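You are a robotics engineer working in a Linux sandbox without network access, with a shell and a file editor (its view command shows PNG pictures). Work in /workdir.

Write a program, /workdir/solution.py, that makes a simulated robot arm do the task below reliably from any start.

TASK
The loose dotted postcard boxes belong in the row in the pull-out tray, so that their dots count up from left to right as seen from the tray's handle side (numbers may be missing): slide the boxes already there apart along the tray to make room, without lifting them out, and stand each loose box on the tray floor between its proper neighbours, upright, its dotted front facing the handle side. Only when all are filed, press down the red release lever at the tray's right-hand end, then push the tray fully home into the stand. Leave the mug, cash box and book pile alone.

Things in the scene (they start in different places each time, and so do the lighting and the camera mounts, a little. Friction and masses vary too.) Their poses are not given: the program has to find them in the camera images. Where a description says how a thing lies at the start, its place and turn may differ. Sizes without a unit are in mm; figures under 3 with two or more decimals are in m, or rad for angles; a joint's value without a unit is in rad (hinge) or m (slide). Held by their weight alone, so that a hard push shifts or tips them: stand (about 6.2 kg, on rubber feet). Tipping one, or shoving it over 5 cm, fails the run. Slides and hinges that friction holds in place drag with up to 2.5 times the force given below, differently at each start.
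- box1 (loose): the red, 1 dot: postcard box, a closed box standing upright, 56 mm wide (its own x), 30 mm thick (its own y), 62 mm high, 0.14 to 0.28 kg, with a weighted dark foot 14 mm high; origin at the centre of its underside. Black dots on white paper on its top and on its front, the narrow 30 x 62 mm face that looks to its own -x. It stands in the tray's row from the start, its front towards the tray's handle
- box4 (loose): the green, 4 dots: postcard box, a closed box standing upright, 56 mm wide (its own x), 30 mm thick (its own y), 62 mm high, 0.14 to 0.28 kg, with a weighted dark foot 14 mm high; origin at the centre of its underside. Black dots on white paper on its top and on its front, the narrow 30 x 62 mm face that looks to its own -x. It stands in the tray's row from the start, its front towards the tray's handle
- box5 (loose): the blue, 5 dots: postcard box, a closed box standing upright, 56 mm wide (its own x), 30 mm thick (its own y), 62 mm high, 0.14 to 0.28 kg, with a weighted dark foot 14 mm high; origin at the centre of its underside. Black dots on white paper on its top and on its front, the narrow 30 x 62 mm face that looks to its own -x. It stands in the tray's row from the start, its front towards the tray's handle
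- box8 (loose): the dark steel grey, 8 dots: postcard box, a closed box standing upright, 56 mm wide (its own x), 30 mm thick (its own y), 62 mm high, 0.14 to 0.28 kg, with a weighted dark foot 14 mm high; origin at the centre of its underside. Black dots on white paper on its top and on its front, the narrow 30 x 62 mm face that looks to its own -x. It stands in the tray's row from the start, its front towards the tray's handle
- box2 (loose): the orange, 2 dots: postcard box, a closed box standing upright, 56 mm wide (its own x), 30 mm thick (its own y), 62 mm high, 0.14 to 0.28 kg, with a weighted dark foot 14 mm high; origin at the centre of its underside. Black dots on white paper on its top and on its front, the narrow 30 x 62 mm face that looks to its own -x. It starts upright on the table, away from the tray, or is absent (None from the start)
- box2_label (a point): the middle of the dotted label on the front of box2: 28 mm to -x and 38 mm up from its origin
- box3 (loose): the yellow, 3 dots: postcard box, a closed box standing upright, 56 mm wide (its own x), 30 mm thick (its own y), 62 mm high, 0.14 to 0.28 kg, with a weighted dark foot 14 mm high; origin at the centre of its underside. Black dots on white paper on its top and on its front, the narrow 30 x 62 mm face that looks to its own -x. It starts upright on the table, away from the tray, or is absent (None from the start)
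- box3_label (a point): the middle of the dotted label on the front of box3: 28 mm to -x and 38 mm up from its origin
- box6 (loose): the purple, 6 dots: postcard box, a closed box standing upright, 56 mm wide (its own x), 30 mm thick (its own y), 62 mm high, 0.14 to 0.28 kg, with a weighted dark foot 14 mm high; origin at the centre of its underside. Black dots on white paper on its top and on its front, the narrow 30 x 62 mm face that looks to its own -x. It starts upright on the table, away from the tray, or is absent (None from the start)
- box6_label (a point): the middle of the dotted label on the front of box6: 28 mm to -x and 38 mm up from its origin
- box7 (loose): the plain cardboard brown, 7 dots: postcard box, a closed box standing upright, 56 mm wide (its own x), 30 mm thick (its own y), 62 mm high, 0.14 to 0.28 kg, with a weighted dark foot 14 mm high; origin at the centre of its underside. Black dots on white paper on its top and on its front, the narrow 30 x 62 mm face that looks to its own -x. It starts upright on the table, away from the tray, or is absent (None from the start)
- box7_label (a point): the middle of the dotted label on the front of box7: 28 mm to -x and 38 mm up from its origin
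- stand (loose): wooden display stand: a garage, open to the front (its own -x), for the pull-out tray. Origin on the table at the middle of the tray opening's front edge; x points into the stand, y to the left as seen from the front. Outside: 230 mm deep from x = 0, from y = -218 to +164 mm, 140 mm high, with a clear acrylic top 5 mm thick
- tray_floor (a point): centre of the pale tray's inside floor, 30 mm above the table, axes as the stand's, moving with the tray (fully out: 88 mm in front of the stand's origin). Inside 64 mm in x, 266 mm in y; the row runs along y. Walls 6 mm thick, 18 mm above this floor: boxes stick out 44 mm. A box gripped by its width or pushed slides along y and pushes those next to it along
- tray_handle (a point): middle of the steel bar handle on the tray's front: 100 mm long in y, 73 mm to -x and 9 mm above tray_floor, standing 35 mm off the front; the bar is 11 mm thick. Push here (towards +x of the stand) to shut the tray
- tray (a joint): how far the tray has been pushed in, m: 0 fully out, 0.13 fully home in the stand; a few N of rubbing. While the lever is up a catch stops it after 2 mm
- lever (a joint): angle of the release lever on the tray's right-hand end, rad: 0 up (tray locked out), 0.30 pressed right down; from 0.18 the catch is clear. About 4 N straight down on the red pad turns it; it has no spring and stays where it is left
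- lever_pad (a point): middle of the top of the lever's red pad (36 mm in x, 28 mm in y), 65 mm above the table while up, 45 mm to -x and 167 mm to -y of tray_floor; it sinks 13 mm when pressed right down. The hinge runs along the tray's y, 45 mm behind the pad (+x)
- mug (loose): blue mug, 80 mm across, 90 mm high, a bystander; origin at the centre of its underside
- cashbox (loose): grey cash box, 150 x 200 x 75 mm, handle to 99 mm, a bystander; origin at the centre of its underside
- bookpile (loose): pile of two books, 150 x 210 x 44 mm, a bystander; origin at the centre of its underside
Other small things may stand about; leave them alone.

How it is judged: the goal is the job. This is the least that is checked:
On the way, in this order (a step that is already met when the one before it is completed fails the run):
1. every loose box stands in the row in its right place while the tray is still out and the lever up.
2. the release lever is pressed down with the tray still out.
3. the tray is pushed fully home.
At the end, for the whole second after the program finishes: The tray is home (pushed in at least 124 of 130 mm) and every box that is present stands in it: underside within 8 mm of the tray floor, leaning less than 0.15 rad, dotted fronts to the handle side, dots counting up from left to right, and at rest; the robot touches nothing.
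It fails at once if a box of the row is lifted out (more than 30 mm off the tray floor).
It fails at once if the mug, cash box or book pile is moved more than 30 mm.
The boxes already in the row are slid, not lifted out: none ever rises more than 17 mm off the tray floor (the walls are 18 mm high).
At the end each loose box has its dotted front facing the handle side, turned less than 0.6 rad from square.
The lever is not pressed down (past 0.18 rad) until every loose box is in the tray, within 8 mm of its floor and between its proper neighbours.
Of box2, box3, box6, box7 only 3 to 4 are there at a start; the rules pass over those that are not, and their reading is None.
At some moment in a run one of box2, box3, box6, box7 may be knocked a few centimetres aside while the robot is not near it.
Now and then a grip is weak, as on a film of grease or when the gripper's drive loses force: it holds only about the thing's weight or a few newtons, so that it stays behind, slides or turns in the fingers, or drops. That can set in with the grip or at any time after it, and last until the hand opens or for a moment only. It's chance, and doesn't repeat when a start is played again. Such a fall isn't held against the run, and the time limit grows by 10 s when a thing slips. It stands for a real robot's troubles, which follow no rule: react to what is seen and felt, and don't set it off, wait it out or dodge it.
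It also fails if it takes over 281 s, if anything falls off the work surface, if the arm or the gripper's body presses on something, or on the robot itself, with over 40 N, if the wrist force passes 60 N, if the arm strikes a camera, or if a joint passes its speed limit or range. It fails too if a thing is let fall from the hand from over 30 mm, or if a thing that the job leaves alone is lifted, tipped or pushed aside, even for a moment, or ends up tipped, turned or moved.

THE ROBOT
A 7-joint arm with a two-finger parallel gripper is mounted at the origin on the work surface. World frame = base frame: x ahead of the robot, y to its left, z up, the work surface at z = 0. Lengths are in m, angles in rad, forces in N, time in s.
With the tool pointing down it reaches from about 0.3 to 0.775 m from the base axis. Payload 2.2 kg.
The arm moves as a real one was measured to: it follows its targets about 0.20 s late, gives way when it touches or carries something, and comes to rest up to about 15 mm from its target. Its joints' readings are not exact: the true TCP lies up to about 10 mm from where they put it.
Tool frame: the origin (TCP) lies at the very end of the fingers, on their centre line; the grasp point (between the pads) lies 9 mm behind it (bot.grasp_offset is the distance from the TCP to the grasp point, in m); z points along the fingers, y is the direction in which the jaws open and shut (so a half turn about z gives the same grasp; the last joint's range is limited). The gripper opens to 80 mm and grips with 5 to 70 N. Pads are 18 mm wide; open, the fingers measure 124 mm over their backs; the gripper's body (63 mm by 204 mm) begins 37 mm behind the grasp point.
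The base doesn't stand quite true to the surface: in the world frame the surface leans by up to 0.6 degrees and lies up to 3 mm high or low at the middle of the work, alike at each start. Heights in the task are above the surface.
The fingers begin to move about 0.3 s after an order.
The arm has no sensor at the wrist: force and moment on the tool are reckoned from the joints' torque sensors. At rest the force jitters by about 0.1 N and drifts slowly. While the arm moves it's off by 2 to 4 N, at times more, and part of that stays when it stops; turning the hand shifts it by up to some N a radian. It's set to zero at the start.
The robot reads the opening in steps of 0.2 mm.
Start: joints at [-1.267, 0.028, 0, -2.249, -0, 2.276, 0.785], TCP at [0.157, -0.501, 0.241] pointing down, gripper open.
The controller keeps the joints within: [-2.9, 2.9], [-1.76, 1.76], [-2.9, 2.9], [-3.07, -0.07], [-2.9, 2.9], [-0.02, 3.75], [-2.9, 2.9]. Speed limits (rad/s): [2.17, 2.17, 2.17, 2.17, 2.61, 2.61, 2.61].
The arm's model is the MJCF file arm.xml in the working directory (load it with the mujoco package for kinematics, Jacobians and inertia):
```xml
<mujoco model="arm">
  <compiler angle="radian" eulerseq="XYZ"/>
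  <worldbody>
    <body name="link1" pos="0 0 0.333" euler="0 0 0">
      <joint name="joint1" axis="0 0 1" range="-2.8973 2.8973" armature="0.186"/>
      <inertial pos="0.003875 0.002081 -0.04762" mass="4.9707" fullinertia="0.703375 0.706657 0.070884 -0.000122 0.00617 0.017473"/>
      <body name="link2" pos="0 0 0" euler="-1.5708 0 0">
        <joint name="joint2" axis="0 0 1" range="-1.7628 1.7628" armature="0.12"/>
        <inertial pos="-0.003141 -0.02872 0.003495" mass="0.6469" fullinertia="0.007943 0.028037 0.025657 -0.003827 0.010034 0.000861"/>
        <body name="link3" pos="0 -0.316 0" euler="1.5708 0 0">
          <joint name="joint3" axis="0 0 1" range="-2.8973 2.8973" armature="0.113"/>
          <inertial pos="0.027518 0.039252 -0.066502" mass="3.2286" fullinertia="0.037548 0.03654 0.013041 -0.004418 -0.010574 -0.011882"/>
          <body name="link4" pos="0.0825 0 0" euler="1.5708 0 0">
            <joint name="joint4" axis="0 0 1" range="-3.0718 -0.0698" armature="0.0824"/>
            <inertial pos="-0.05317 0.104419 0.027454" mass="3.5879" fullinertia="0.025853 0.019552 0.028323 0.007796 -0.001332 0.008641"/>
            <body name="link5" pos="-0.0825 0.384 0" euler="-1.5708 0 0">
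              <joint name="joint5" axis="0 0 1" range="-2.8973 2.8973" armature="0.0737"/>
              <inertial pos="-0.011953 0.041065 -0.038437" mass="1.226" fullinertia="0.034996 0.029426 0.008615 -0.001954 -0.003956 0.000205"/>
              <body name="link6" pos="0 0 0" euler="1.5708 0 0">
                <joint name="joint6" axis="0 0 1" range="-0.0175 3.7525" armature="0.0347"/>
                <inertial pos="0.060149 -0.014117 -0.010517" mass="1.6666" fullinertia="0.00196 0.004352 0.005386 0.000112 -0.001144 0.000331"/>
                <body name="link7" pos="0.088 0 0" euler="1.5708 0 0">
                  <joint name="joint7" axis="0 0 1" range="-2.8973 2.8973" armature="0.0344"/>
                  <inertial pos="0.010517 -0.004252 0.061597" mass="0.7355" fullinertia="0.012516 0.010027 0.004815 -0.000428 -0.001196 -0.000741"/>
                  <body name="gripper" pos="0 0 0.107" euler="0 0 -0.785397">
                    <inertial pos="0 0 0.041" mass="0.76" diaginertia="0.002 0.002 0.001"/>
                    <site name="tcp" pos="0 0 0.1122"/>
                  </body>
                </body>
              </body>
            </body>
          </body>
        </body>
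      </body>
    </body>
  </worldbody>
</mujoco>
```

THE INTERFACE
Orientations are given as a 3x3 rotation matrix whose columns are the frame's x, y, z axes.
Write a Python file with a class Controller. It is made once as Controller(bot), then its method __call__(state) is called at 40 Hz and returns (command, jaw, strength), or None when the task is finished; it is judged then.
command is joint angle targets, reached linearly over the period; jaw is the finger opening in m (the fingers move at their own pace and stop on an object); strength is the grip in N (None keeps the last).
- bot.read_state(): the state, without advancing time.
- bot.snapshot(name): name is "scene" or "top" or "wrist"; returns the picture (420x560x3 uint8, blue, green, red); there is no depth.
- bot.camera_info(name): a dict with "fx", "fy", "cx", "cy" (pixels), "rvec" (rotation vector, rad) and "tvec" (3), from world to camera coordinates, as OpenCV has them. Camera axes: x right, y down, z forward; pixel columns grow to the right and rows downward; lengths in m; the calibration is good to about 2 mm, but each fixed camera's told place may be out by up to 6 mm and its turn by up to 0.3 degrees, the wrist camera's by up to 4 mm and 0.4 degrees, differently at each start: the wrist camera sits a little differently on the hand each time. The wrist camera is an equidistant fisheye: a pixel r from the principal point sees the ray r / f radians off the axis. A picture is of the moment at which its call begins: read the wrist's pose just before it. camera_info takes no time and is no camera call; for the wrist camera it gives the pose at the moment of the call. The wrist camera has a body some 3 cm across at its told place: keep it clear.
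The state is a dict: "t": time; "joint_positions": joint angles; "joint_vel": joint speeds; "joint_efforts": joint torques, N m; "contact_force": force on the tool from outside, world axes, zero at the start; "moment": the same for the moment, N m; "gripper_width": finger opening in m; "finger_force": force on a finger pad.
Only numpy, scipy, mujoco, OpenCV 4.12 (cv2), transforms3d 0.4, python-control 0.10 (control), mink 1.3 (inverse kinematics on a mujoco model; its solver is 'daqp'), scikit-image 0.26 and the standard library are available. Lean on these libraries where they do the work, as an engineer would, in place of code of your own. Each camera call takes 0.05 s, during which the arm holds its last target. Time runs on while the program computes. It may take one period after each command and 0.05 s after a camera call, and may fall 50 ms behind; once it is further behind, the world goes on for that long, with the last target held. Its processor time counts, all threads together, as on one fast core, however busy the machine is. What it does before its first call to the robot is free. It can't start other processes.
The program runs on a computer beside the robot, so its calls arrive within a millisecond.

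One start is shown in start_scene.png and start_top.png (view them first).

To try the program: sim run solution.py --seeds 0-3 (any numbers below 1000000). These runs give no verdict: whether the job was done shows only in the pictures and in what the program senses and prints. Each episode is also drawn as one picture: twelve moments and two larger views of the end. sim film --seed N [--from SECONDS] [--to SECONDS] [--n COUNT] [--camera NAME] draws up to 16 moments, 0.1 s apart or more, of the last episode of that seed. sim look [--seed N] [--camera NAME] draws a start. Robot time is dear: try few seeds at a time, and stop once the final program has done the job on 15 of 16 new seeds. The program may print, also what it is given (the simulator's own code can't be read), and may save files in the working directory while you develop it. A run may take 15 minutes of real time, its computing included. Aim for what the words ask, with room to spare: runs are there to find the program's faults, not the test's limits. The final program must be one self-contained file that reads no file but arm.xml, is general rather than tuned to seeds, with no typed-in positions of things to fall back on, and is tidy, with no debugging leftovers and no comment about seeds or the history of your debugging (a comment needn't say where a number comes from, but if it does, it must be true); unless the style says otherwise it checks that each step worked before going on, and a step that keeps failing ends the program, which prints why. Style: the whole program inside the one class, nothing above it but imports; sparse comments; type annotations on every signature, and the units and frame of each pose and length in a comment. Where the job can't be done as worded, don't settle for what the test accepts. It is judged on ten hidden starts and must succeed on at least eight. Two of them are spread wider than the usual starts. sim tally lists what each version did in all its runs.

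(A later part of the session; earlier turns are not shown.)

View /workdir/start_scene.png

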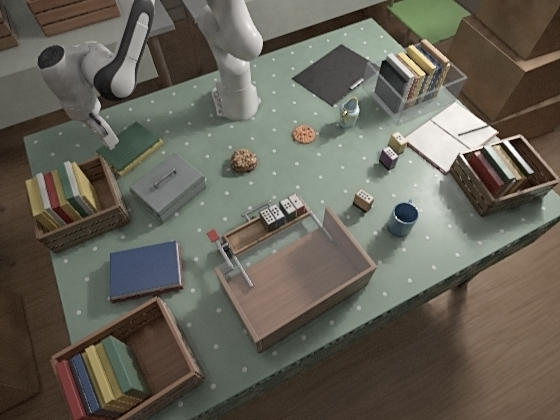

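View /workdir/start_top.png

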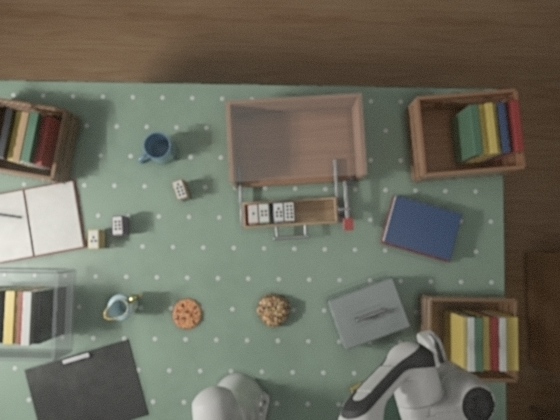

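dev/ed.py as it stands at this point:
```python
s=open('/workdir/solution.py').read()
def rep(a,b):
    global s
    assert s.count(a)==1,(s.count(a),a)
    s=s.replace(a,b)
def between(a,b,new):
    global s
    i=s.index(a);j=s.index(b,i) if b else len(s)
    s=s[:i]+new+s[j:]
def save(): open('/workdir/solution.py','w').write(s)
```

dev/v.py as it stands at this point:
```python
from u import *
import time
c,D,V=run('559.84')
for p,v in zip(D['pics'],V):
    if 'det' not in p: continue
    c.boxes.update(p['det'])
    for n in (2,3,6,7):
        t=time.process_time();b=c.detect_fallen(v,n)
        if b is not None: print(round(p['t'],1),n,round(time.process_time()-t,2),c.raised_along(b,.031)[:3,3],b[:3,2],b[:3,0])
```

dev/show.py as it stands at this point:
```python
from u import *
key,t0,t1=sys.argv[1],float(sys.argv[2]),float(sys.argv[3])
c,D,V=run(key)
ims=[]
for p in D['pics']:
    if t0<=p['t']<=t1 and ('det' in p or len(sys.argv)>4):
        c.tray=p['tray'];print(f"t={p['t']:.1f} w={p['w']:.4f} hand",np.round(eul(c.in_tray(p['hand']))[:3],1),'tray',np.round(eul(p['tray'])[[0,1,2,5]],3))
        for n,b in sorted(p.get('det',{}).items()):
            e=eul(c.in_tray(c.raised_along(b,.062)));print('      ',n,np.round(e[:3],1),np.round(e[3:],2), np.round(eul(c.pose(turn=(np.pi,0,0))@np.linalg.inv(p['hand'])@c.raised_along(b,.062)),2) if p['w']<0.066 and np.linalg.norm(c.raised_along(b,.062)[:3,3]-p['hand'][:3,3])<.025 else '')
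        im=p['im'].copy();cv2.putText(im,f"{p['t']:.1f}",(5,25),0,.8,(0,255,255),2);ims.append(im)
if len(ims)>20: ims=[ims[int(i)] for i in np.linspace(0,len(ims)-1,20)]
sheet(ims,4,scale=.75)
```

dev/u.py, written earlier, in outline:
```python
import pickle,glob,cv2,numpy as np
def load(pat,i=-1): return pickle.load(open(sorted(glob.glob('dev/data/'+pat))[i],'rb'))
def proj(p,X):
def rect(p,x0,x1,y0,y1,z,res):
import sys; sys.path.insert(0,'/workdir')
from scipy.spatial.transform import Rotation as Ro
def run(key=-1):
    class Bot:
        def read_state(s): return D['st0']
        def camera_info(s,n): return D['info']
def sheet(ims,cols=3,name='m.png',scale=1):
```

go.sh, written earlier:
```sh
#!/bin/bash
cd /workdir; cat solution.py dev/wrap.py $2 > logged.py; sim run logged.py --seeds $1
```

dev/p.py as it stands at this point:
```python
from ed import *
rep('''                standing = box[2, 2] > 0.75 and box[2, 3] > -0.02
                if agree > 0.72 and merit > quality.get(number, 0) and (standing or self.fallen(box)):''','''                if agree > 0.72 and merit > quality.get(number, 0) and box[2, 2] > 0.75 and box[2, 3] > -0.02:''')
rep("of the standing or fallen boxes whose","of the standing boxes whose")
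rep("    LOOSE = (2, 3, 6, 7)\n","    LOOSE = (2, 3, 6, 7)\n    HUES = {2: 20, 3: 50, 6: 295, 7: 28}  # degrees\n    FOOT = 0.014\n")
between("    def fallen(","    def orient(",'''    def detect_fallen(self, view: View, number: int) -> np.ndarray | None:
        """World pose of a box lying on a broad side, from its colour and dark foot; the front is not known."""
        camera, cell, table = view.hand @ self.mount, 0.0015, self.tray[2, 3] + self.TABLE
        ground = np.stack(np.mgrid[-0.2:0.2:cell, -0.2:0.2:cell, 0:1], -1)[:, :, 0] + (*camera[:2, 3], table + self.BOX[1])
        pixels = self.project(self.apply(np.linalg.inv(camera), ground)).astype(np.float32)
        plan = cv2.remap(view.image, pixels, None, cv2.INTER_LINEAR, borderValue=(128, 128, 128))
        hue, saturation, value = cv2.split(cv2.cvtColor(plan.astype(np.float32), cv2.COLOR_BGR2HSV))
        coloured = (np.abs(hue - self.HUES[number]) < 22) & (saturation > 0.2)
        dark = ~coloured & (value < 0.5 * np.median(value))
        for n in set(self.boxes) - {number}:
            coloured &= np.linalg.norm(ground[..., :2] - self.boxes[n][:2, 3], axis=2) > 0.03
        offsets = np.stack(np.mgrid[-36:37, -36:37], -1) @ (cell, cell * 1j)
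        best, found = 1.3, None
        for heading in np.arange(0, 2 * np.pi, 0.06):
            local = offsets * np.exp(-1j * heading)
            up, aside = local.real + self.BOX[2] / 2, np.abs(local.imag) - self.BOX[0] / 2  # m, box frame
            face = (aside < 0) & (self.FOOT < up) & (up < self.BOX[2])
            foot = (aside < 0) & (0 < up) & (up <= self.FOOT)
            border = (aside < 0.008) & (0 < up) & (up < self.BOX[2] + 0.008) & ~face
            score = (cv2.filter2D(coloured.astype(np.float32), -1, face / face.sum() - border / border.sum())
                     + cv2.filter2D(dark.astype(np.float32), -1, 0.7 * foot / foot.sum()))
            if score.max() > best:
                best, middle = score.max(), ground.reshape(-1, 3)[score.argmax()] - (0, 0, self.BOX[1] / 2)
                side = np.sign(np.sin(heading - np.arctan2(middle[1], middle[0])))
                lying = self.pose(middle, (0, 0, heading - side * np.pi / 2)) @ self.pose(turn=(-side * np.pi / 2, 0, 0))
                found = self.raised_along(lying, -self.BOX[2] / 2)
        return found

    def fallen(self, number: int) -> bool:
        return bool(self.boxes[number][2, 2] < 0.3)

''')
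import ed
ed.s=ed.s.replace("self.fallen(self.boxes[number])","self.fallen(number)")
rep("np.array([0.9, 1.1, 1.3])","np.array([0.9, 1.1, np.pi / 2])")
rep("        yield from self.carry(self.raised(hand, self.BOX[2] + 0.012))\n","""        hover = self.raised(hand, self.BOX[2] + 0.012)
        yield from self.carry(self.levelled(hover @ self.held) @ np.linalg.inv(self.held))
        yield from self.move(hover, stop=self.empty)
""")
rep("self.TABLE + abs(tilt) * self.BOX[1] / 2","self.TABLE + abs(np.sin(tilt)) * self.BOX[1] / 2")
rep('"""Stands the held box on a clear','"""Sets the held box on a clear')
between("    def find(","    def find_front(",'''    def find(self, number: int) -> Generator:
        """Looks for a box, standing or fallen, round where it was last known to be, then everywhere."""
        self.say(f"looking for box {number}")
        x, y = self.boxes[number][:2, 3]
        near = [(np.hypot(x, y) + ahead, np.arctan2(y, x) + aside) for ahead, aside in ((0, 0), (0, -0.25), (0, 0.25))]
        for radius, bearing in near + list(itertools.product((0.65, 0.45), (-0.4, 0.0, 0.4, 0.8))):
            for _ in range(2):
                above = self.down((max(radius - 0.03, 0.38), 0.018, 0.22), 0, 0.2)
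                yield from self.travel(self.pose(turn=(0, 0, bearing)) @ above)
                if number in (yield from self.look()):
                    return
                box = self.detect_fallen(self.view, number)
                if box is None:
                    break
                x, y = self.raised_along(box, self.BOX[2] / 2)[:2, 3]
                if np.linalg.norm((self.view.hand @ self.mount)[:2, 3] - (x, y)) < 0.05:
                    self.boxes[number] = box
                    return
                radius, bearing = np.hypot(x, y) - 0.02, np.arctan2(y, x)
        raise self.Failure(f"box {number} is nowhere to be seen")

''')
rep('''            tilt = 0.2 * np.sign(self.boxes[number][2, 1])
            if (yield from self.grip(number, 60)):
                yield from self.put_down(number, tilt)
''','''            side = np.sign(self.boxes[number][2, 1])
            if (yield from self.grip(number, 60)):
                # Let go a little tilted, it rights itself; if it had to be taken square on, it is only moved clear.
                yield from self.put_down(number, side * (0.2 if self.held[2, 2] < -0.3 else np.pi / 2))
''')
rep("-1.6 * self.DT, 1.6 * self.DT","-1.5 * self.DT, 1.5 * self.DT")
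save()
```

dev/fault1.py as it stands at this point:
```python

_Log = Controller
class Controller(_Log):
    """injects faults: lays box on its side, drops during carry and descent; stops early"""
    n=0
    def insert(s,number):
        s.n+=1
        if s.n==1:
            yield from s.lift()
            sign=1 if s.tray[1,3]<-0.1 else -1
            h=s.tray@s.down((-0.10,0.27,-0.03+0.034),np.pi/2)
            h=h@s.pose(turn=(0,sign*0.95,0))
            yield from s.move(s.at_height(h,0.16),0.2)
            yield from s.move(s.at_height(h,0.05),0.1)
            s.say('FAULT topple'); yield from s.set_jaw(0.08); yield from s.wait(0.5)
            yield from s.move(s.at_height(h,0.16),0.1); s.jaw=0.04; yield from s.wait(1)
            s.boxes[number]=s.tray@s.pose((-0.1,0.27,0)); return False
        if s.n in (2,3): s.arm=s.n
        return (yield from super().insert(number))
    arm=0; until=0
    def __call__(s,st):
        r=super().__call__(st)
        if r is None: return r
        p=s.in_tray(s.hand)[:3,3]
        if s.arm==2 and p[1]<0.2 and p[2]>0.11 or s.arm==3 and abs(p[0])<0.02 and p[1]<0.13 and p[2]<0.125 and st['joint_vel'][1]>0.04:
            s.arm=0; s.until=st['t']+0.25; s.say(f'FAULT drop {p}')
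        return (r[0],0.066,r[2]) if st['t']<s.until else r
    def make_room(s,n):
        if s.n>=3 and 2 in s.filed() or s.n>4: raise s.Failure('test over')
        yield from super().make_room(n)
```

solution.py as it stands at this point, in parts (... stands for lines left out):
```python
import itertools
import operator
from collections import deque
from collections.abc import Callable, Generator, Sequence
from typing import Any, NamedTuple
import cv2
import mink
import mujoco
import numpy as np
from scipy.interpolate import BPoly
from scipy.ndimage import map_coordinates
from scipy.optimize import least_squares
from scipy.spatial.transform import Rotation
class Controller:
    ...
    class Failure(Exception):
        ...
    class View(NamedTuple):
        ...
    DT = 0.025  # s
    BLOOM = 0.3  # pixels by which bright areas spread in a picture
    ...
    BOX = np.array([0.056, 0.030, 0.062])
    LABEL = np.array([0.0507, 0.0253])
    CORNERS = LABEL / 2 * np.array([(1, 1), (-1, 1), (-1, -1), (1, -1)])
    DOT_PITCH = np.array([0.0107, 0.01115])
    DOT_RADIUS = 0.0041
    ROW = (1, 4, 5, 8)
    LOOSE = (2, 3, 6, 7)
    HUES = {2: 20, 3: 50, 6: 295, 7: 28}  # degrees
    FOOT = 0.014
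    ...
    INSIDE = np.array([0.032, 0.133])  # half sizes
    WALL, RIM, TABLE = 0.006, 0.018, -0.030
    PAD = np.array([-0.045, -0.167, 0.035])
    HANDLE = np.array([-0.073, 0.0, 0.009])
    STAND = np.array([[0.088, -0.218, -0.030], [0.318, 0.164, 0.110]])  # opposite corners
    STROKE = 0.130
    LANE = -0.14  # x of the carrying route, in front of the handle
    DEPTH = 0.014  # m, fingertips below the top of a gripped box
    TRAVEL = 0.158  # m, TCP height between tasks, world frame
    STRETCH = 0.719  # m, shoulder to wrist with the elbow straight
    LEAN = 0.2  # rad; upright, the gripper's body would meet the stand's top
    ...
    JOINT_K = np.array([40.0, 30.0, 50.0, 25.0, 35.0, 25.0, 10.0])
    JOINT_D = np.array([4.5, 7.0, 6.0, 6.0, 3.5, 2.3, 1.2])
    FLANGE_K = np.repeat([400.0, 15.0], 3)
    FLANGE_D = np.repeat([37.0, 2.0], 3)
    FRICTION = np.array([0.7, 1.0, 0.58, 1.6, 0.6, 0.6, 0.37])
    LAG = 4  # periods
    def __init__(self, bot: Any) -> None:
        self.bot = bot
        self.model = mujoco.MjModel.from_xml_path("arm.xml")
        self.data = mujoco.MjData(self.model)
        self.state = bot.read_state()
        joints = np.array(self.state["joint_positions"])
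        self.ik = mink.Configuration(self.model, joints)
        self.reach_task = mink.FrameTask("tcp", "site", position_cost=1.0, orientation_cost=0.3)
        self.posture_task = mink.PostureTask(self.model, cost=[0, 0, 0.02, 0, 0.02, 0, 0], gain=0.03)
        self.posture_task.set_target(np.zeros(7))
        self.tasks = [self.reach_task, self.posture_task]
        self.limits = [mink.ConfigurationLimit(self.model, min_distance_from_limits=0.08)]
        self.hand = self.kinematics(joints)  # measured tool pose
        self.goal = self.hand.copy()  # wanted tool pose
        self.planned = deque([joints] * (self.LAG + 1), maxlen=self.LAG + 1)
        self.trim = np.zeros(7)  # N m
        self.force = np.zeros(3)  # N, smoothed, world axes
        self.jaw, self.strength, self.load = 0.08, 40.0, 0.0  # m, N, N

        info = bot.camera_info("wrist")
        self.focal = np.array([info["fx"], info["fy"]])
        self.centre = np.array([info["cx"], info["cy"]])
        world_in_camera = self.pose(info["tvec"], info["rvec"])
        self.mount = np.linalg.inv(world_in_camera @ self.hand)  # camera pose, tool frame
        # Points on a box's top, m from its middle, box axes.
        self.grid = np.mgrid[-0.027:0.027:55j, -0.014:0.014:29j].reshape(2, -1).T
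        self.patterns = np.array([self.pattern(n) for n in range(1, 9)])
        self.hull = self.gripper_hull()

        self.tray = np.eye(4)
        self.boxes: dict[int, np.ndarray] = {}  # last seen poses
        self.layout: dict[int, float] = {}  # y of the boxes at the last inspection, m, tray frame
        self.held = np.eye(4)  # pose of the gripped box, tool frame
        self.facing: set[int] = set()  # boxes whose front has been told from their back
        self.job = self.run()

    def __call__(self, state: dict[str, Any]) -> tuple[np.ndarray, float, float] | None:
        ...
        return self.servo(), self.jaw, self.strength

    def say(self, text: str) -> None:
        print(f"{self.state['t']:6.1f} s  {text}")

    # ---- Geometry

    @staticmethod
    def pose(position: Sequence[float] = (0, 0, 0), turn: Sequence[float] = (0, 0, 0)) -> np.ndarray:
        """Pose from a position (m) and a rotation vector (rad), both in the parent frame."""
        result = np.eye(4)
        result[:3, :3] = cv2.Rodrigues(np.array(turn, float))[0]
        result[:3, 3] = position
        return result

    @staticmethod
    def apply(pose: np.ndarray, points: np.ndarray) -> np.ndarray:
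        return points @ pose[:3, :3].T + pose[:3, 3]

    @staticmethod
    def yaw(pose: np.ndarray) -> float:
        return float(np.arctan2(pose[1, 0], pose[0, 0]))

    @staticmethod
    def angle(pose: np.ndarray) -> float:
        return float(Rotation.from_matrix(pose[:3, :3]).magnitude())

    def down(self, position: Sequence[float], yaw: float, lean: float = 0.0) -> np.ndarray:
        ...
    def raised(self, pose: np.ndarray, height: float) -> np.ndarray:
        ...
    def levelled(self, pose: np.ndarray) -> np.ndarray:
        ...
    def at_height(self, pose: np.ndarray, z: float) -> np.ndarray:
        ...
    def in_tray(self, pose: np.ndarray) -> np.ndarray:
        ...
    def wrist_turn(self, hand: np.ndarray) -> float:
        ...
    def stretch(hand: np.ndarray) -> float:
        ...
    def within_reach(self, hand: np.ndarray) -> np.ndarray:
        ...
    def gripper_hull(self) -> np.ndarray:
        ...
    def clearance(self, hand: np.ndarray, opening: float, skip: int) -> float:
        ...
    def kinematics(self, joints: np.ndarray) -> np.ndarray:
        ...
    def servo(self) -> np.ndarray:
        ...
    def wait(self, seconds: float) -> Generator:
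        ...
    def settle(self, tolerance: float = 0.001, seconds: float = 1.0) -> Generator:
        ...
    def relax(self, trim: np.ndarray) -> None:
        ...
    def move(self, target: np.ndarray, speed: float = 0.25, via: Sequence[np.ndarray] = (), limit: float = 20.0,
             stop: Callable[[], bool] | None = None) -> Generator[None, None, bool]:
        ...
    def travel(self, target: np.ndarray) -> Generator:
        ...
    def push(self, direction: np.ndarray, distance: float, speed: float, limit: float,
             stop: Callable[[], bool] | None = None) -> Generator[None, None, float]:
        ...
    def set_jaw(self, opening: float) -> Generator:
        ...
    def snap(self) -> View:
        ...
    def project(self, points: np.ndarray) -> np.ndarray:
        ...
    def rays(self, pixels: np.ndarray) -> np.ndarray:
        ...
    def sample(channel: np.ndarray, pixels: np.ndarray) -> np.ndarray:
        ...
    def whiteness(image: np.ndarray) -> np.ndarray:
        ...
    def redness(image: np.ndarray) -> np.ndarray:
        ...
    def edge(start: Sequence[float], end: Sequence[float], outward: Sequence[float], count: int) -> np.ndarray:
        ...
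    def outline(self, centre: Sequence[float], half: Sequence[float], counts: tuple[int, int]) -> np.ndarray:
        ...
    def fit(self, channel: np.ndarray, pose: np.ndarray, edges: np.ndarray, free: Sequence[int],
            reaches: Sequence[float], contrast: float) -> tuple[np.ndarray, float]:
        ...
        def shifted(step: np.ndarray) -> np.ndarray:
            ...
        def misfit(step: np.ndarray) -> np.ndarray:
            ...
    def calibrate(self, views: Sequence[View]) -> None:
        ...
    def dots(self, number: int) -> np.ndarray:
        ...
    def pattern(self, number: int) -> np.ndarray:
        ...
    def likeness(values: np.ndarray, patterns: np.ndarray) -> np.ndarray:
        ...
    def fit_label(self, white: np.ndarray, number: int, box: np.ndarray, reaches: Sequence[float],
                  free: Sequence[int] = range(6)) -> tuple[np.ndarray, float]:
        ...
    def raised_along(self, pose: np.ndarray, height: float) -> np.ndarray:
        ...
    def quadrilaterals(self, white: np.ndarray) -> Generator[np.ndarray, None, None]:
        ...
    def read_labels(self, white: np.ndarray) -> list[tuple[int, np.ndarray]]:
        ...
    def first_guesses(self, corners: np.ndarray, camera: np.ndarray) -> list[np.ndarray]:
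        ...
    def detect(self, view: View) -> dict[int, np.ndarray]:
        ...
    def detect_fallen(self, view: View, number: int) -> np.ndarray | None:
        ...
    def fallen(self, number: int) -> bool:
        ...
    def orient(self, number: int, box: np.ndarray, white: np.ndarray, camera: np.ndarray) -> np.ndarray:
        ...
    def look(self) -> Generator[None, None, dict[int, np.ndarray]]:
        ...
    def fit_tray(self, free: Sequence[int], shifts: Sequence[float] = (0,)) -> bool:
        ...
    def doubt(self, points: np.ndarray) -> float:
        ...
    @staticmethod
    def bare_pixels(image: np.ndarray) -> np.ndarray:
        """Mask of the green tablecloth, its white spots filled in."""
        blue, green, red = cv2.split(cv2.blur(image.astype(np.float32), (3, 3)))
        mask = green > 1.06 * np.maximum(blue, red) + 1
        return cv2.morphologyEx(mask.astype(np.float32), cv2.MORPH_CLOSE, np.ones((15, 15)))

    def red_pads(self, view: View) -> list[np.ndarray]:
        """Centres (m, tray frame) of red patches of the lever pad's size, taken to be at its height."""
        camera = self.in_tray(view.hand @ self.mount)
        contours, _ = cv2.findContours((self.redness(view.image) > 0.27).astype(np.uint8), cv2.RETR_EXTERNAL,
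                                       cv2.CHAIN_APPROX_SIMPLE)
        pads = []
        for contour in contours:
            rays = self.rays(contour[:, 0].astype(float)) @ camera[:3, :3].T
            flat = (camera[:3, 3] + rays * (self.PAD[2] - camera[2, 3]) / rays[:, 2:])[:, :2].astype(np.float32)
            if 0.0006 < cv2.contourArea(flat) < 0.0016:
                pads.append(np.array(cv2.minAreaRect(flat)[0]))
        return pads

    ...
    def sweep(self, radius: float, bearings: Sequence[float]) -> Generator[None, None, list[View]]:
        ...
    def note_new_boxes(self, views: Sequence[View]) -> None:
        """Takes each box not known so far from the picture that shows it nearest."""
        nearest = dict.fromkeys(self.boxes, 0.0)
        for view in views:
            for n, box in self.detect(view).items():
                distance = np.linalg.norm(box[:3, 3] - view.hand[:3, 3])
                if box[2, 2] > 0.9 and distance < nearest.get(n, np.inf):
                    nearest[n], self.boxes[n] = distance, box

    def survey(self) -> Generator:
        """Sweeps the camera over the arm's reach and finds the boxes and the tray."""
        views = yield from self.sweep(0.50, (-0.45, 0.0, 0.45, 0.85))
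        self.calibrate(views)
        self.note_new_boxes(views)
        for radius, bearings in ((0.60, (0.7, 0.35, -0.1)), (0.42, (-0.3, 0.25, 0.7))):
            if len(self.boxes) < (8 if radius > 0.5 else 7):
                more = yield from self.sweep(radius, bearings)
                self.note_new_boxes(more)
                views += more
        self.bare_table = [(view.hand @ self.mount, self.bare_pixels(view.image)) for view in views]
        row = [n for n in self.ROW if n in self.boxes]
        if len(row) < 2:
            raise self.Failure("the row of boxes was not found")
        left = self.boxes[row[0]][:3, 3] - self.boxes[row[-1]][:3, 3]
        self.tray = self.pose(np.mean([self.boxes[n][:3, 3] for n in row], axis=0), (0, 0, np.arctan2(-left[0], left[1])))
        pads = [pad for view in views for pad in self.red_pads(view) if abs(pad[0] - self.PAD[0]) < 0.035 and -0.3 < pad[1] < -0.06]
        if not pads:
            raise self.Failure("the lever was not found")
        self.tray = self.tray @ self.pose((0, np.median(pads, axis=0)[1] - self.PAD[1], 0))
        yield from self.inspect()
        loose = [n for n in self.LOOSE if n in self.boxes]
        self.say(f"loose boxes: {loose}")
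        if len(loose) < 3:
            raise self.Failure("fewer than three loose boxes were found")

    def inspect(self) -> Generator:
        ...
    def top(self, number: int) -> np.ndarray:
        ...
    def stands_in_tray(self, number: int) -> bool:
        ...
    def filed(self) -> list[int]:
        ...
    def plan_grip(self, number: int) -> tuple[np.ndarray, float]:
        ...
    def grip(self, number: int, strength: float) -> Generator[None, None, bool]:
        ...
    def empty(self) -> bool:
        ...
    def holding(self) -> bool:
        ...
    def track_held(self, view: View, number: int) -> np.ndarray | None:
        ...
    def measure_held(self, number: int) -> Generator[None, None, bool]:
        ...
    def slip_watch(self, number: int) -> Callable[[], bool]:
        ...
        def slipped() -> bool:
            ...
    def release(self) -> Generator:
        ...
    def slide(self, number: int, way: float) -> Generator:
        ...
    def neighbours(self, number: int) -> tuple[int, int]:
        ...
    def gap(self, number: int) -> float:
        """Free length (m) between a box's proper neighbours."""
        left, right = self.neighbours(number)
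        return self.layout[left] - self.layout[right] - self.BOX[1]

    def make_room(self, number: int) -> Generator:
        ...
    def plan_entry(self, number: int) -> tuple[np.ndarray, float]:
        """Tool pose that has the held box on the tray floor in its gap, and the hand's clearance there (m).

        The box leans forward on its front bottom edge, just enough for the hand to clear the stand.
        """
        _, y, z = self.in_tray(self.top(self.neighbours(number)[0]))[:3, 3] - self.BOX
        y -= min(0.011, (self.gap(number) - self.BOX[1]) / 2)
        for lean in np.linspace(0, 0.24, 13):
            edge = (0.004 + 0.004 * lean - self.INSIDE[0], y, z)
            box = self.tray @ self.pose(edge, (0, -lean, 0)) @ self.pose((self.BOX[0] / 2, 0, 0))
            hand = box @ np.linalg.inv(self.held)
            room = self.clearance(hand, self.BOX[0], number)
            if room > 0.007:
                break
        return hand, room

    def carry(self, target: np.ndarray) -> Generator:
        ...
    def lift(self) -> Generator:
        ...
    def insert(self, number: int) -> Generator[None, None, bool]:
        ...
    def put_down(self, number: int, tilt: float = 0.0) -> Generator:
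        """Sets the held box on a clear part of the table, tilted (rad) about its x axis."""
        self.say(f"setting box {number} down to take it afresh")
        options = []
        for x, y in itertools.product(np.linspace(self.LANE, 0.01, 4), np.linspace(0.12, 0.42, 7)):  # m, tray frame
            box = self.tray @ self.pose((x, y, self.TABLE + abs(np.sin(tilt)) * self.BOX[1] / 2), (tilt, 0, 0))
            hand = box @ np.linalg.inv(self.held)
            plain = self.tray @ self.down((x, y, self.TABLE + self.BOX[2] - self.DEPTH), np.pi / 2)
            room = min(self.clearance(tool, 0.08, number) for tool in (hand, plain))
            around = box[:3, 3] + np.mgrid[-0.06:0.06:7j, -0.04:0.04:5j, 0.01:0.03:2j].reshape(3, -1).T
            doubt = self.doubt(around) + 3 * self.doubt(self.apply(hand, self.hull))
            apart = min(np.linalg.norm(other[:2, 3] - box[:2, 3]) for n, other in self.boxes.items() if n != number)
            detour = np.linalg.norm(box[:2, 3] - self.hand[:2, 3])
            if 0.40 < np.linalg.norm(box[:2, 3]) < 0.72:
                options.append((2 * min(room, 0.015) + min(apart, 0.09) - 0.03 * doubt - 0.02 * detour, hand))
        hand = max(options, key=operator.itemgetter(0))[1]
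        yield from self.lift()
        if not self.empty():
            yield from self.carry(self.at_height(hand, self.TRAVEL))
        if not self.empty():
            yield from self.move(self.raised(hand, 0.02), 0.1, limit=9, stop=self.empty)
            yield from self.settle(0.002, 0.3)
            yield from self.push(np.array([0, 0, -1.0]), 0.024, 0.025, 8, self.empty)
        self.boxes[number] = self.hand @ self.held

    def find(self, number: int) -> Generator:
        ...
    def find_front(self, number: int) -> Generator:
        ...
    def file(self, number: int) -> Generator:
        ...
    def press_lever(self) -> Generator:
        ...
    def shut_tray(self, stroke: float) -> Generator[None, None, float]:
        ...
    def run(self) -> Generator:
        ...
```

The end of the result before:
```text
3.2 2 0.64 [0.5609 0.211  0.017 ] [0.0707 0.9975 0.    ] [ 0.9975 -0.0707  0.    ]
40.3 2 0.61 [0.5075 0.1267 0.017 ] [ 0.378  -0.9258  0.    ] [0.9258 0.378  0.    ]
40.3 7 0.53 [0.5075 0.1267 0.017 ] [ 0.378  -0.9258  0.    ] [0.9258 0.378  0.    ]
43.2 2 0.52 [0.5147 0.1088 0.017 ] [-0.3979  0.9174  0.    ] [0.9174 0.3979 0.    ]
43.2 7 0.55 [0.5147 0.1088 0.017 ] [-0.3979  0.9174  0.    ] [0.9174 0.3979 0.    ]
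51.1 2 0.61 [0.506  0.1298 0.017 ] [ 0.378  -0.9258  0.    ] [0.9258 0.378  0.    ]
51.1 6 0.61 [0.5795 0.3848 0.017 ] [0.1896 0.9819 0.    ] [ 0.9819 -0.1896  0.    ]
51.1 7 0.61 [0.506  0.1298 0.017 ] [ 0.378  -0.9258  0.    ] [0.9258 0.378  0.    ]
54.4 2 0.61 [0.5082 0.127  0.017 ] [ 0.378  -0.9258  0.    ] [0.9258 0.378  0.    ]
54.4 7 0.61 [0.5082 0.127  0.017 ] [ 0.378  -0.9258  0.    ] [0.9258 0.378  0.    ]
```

```bash
cd /workdir; cat > dev/p.py <<'E'
from ed import *
rep("dark = ~coloured & (value < 0.5 * np.median(value))","dark = ~coloured & (value < 0.5 * np.median(value)) & ~self.cloth(plan)")
between("    @staticmethod\n    def bare_pixels","    def red_pads(",'''    @staticmethod
    def cloth(image: np.ndarray) -> np.ndarray:
        """Mask of the green of the tablecloth."""
        blue, green, red = cv2.split(cv2.blur(image.astype(np.float32), (3, 3)))
        return green > 1.06 * np.maximum(blue, red) + 1

''')
rep("        self.bare_table = [(view.hand @ self.mount, self.bare_pixels(view.image)) for view in views]\n",
"""        for view in views:
            bare = cv2.morphologyEx(self.cloth(view.image).astype(np.float32), cv2.MORPH_CLOSE, np.ones((15, 15)))
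            self.bare_table.append((view.hand @ self.mount, bare))
""")
rep("        self.job = self.run()","        self.bare_table: list[tuple[np.ndarray, np.ndarray]] = []  # camera pose and mask of empty table\n        self.view = self.View(np.empty(0), self.hand)  # the last look\n        self.job = self.run()")
save()
E
python dev/p.py; python dev/v.py; python dev/mot.py | sed -n 3p; sed -i 's/sign=1 if s.tray\[1,3\]<-0.1 else -1/sign=1 if s.tray[1,3]<-0.1 else -1; k=1.15 if sign>0 else 0.95/; s/sign\*0.95/sign*k/; s/s.n>=3 and 2 in s.filed() or s.n>4/2 in s.filed() or s.n>4/; s/if s.n in (2,3): s.arm=s.n/if s.n in (2,): s.arm=s.n/' dev/fault1.py; time ./go.sh 3,0 dev/fault1.py
```

```text
40.3 2 0.66 [0.5075 0.1267 0.017 ] [ 0.378  -0.9258  0.    ] [0.9258 0.378  0.    ]
40.3 7 0.63 [0.5075 0.1267 0.017 ] [ 0.378  -0.9258  0.    ] [0.9258 0.378  0.    ]
51.1 2 0.63 [0.506  0.1298 0.017 ] [ 0.378  -0.9258  0.    ] [0.9258 0.378  0.    ]
51.1 7 0.65 [0.506  0.1298 0.017 ] [ 0.378  -0.9258  0.    ] [0.9258 0.378  0.    ]
54.4 2 0.64 [0.5082 0.127  0.017 ] [ 0.378  -0.9258  0.    ] [0.9258 0.378  0.    ]
54.4 7 0.64 [0.5082 0.127  0.017 ] [ 0.378  -0.9258  0.    ] [0.9258 0.378  0.    ]
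(0.46, -0.2, 0.2) over[2, 6, 15, 2, 15, 25] row[4, 5, 10, 7, 19, 27] down[2, 6, 6, 6, 19, 27] slide[2, 5, 6, 5, 19, 27] r0.79[13, 88, 23, 6, 18, 29] r0.4[3, 4, 14, 3, 18, 29] shut[3, 5, 9, 3, 27, 28]
seed 3: ran (108.08 s, 8.58 s of it while the program computed)
  peaks (forces smoothed over 0.04 s; joint_speed as a share of its limit): {'wrist_N': 20.14, 'joint_speed': 0.49}
  printed:
      13.5 s  loose boxes: [2, 3, 6]
      13.5 s  sliding box 4 by -94 mm
      23.0 s  filing box 2
      31.6 s  FAULT topple
      34.8 s  box 2 slipped or stuck
      36.8 s  looking for box 2
      41.1 s  standing box 2 up
      47.4 s  setting box 2 down to take it afresh
      54.4 s  looking for box 2
      58.7 s  standing box 2 up
      64.0 s  setting box 2 down to take it afresh
      70.1 s  looking for box 2
      74.4 s  standing box 2 up
      79.8 s  setting box 2 down to take it afresh
      86.0 s  looking for box 2
      90.3 s  standing box 2 up
      95.7 s  setting box 2 down to take it afresh
     101.4 s  looking for box 2
     105.8 s  giving up: box 2 could not be filed
    dev/data/r_1799221896.01.pkl mount [-0.4  0.2  0.5]
seed 0: ran (77.72 s, 3.04 s of it while the program computed)
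  peaks (forces smoothed over 0.04 s; joint_speed as a share of its limit): {'wrist_N': 22.81, 'joint_speed': 0.71}
  printed:
       9.1 s  loose boxes: [2, 3, 6, 7]
       9.1 s  sliding box 4 by -135 mm
      21.7 s  filing box 2
      32.1 s  FAULT topple
      35.7 s  box 2 slipped or stuck
      37.6 s  filing box 2
      46.3 s  FAULT drop [-0.12941614  0.19787674  0.12465085]
      47.8 s  box 2 slipped or stuck
      49.7 s  filing box 2
      57.7 s  box 2 slipped or stuck
      59.7 s  filing box 2
      76.1 s  giving up: test over
    dev/data/r_1799221871.63.pkl mount [ 2.1 -1.1 -0.1]
seed 0 drawn, picture: /workdir/pics/film_25_0.png
seed 3 drawn, picture: /workdir/pics/film_25_3.png
2 run

real	2m0.200s
user	0m0.031s
sys	0m0.011s
```

```bash
cd /workdir; sim film --seed 3 --from 59 --to 70 --n 16 --camera wrist; sim film --seed 0 --from 45.5 --to 60 --n 16 --camera wrist
```

```text
picture: /workdir/pics/part_3_3.png
picture: /workdir/pics/part_4_0.png
```

View /workdir/pics/part_3_3.png

View /workdir/pics/part_4_0.png

```bash
cd /workdir; python dev/show.py 871.63 45 64; cat > dev/v.py <<'E'
from u import *
c,D,V=run('896.01')
for l in D['log']:
    if 40<l['t']<72 and round(l['t']*40)%40==0: print(round(l['t'],1),c.in_tray(l['hand'])[:3,3],c.in_tray(l['hand'])[:3,2],l['gripper_width'])
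E
python dev/v.py
```

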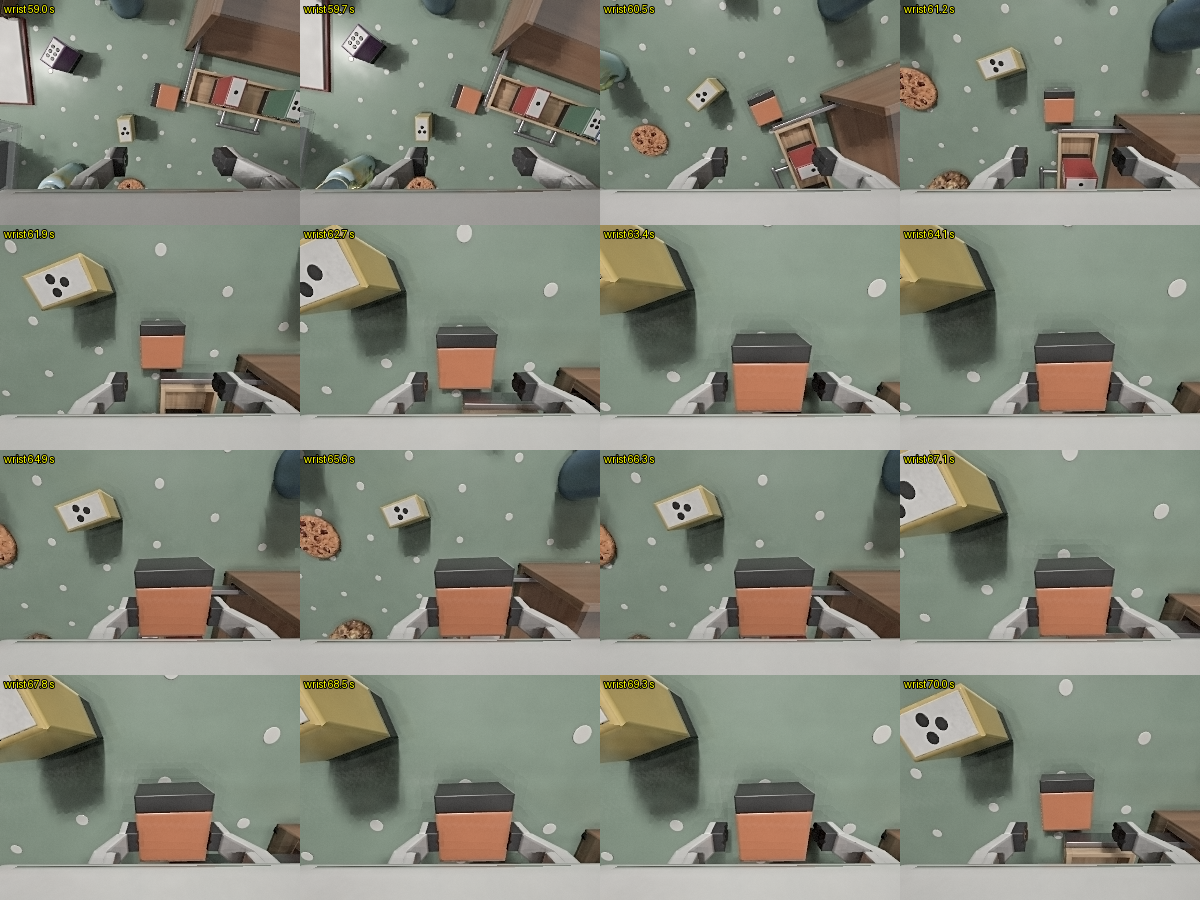

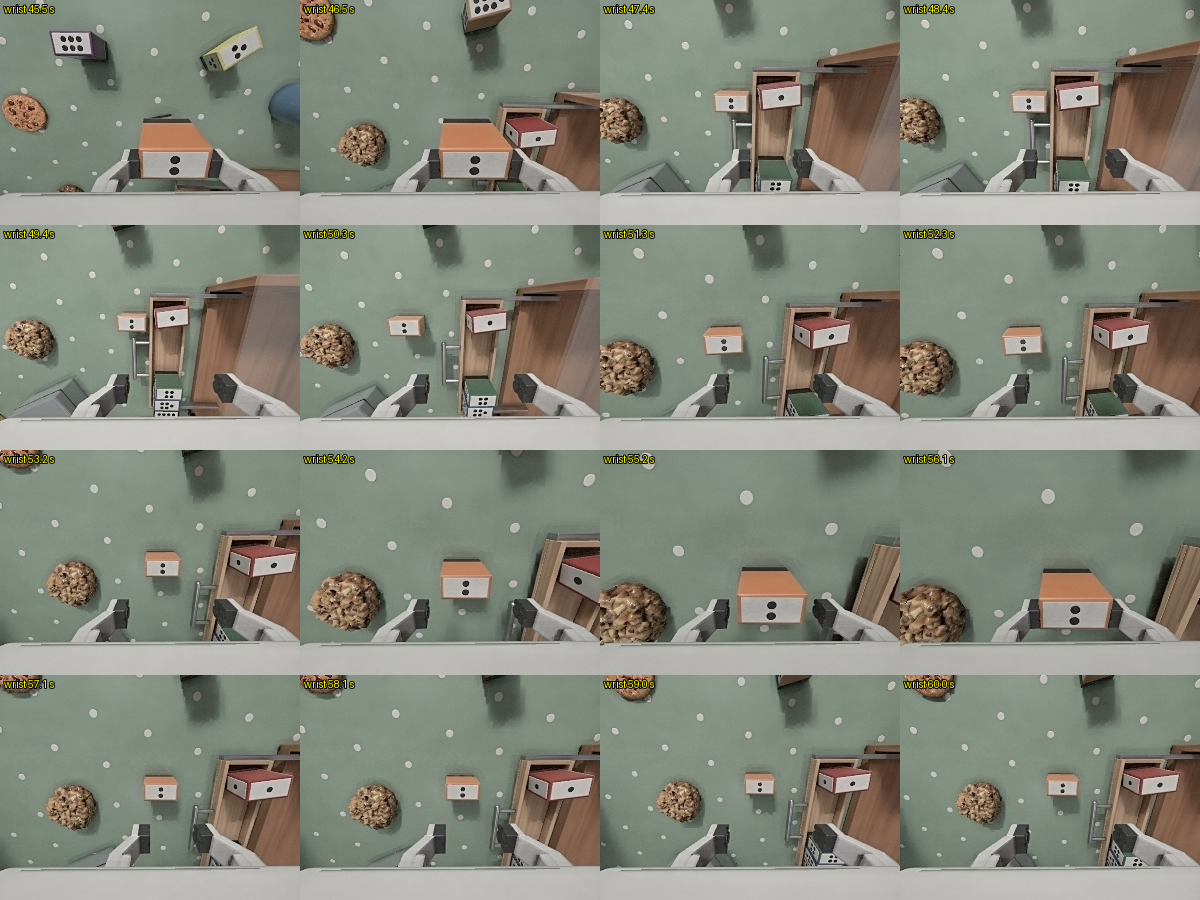

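```text
t=47.7 w=0.0399 hand [-18.   65.7 130.1] tray [ 591.062 -187.006   33.647   -0.128]
       1 [ -0.4 106.7  59.9] [-0.    0.    0.13] 
       2 [-74.   89.6  27.7] [-0.    0.   -0.01] 
       4 [  2.9 -50.7  62.6] [-0.    0.   -0.02] 
t=49.5 w=0.0779 hand [-19.5  66.3 164.4] tray [ 591.062 -187.006   33.647   -0.128]
       1 [ -0.1 105.9  59.6] [-0.    0.    0.13] 
       2 [-97.1  88.9  25.9] [-0.  0. -0.] 
       4 [  3.1 -51.7  62.3] [-0.    0.   -0.01] 
       5 [  0.  -82.5  62.6] [-0.    0.   -0.01] 
t=51.8 w=0.0779 hand [-95.8  87.   77.6] tray [ 591.062 -187.006   33.647   -0.128]
       2 [-144.5   93.1   29.4] [-0.    0.   -0.01] 
t=53.7 w=0.0779 hand [-143.4   91.4   81.1] tray [ 591.062 -187.006   33.647   -0.128]
       2 [-143.6   92.9   29.7] [-0.  0. -0.] 
t=57.5 w=0.0399 hand [-142.6   90.9  124.7] tray [ 591.062 -187.006   33.647   -0.128]
       2 [-143.    91.5   28.5] [-0.    0.   -0.02] 
t=59.5 w=0.0779 hand [-145.1   90.9  163. ] tray [ 591.062 -187.006   33.647   -0.128]
       1 [  1.  107.2  61.7] [-0.    0.    0.13] 
       2 [-142.6   90.5   27.9] [-0.    0.   -0.01] 
t=60.7 w=0.0779 hand [-143.9   88.9   78.8] tray [ 591.062 -187.006   33.647   -0.128]
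       2 [-143.5   92.8   29.8] [-0.    0.   -0.02] 
42.0 [-0.1141  0.1941  0.1884] [ 0.1936  0.0467 -0.98  ] 0.077928
43.0 [-0.0911  0.1885  0.1609] [ 0.0442  0.1045 -0.9935] 0.077928
44.0 [-0.0625  0.1829  0.1305] [-0.0111  0.0133 -0.9999] 0.077928
45.0 [-0.0582  0.1821  0.0811] [-0.0011  0.0014 -1.    ] 0.077928
46.0 [-0.058   0.182   0.0123] [ 0.0004  0.0008 -1.    ] 0.077928
47.0 [-0.058  0.182 -0.015] [-0.0003  0.0005 -1.    ] 0.077928
48.0 [-0.0585  0.1819  0.0498] [ 0.0028  0.001  -1.    ] 0.055581000000000005
49.0 [-0.0538  0.1828  0.1275] [ 0.0016  0.0007 -1.    ] 0.055581000000000005
50.0 [-0.0407  0.1824  0.124 ] [-0.0018 -0.0001 -1.    ] 0.055581000000000005
51.0 [-0.0389  0.1822  0.0225] [-0.0007 -0.     -1.    ] 0.055581000000000005
52.0 [-0.0396  0.182  -0.0051] [ 0.0001  0.0001 -1.    ] 0.055581000000000005
53.0 [-0.0382  0.1821 -0.0149] [ 0.0066  0.0015 -1.    ] 0.055581000000000005
54.0 [-0.0399  0.1816  0.0179] [ 0.0059  0.0012 -1.    ] 0.077928
55.0 [-0.0365  0.1825  0.1178] [ 0.0071  0.0017 -1.    ] 0.077928
56.0 [-0.0558  0.2036  0.1553] [ 0.0598  0.0743 -0.9954] 0.077928
58.0 [-0.0825  0.2103  0.1871] [ 0.1912  0.0482 -0.9804] 0.077928
60.0 [-0.0721  0.1943  0.1708] [ 0.1221  0.0769 -0.9895] 0.077928
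61.0 [-0.0362  0.1846  0.1273] [ 0.0008  0.0074 -1.    ] 0.077928
62.0 [-0.0347  0.1843  0.0391] [-0.0014  0.0002 -1.    ] 0.077928
63.0 [-0.0348  0.1843 -0.0045] [-0.0001 -0.0002 -1.    ] 0.077928
64.0 [-0.0354  0.1843 -0.0151] [-0.0003 -0.0003 -1.    ] 0.055772
65.0 [-0.0343  0.1847  0.0999] [ 0.0012  0.0003 -1.    ] 0.055772
66.0 [-0.0411  0.1816  0.1129] [-0.0011 -0.0004 -1.    ] 0.055772
67.0 [-0.039   0.182   0.0089] [-0.0003 -0.0004 -1.    ] 0.055772
68.0 [-0.0399  0.1818 -0.0102] [-0.0005 -0.0004 -1.    ] 0.055772
69.0 [-0.039   0.182  -0.0151] [ 0.0019  0.     -1.    ] 0.066659
70.0 [-0.0388  0.1821  0.0258] [ 0.0031  0.0004 -1.    ] 0.077928
71.0 [-0.0414  0.182   0.1236] [-0.0045 -0.0007 -1.    ] 0.077928
```

```bash
cd /workdir; python dev/show.py 871.63 8 38 | grep -E "^t=|  1 \["; cat > dev/p.py <<'E'
from ed import *
rep('''            plain = self.tray @ self.down((x, y, self.TABLE + self.BOX[2] - self.DEPTH), np.pi / 2)
            room = min(self.clearance(tool, 0.08, number) for tool in (hand, plain))
''','''            tools = hand, box @ regrip
            room = min(self.clearance(tool, 0.08, number) for tool in tools)
''')
rep("3 * self.doubt(self.apply(hand, self.hull))","3 * sum(self.doubt(self.apply(tool, self.hull)) for tool in tools)")
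rep('''        options = []
        for x, y in itertools.product(np.linspace(self.LANE, 0.01, 4), np.linspace(0.12, 0.42, 7)):''','''        roll = -0.9 * np.sign(tilt) if abs(tilt) > 1 else -tilt
        regrip = self.pose((0, 0, self.BOX[2] - self.DEPTH), (roll, 0, 0)) @ self.down((0, 0, 0), np.pi / 2)  # box frame
        options = []
        for x, y in itertools.product(np.linspace(self.LANE, 0.01, 4), np.linspace(0.12, 0.47, 8)):''')
rep("2 * min(room, 0.015) + min(apart, 0.09)","4 * min(room, 0.012) + min(apart, 0.09)")
rep('''        return self.layout[left] - self.layout[right] - self.BOX[1]
''','''        return self.layout[left] - self.layout[right] - self.BOX[1] - self.overhang(left) - self.overhang(right)

    def overhang(self, number: int) -> float:
        """How much further (m) a box reaches along the row for standing askew."""
        return abs(self.in_tray(self.boxes[number])[1, 0]) * self.BOX[0] / 2
''')
rep('''        _, y, z = self.in_tray(self.top(self.neighbours(number)[0]))[:3, 3] - self.BOX
        y -= min(0.011, (self.gap(number) - self.BOX[1]) / 2)''','''        left, _ = self.neighbours(number)
        _, y, z = self.in_tray(self.top(left))[:3, 3] - self.BOX
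        y -= self.overhang(left) + min(0.011, (self.gap(number) - self.BOX[1]) / 2)''')
rep("        self.agree = agree\n","") if "self.agree" in s else None
save()
E
python dev/p.py;  sed -i 's/if s.n in (2,): s.arm=s.n/if s.n in (2,): s.arm=3/' dev/fault1.py; time ./go.sh 3 dev/fault1.py
```

```text
t=8.9 w=0.0800 hand [ 19.4  40.6 199.9] tray [ 592.185 -189.73    33.623   -0.146]
       1 [ -3.6 111.1  58.5] [0.   0.   0.02] 
t=10.5 w=0.0779 hand [ 1.7 77.  96.4] tray [ 591.145 -188.281   31.776   -0.123]
       1 [ -0.5 112.8  63.1] [-0.    0.   -0.01] 
t=12.9 w=0.0583 hand [ 0.5 80.3 49.6] tray [ 591.145 -188.281   31.776   -0.123]
       1 [ -0.9 113.5  63.5] [-0.02 -0.   -0.01] 
t=19.9 w=0.0779 hand [ 20.1  40.8 199.8] tray [ 591.145 -188.281   31.776   -0.123]
       1 [  0.1 109.9  60.4] [-0.  0. -0.] 
t=20.6 w=0.0779 hand [ 20.   18.8 200.9] tray [ 590.562 -187.412   34.073   -0.13 ]
       1 [ -0.1 109.1  57.3] [ 0.  0. -0.] 
t=21.5 w=0.0779 hand [ 19.9  63.8 200.9] tray [ 590.562 -187.412   34.073   -0.13 ]
       1 [  0.3 109.2  58.9] [ 0.    0.   -0.01] 
t=24.5 w=0.0779 hand [-154.8  585.9   79.7] tray [ 591.062 -187.006   33.647   -0.128]
t=37.4 w=0.0779 hand [-99.1 269.2 166.4] tray [ 591.062 -187.006   33.647   -0.128]
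seed 3: ran (92.41 s, 5.21 s of it while the program computed)
  peaks (forces smoothed over 0.04 s; joint_speed as a share of its limit): {'wrist_N': 19.85, 'joint_speed': 0.7}
  printed:
      13.6 s  loose boxes: [2, 3, 6]
      13.6 s  sliding box 4 by -94 mm
      23.0 s  filing box 2
      31.5 s  FAULT topple
      34.7 s  box 2 slipped or stuck
      36.8 s  looking for box 2
      41.0 s  standing box 2 up
      47.2 s  setting box 2 down to take it afresh
      54.6 s  looking for box 2
      58.4 s  standing box 2 up
      64.8 s  setting box 2 down to take it afresh
      74.0 s  filing box 2
      85.9 s  FAULT drop [-0.0110702   0.02674558  0.12264695]
      87.5 s  box 2 slipped or stuck
      90.8 s  giving up: test over
    dev/data/r_1799222042.56.pkl mount [-0.4  0.2  0.5]
seed 3 drawn, picture: /workdir/pics/film_26_3.png
1 run

real	1m49.196s
user	0m0.029s
sys	0m0.016s
```

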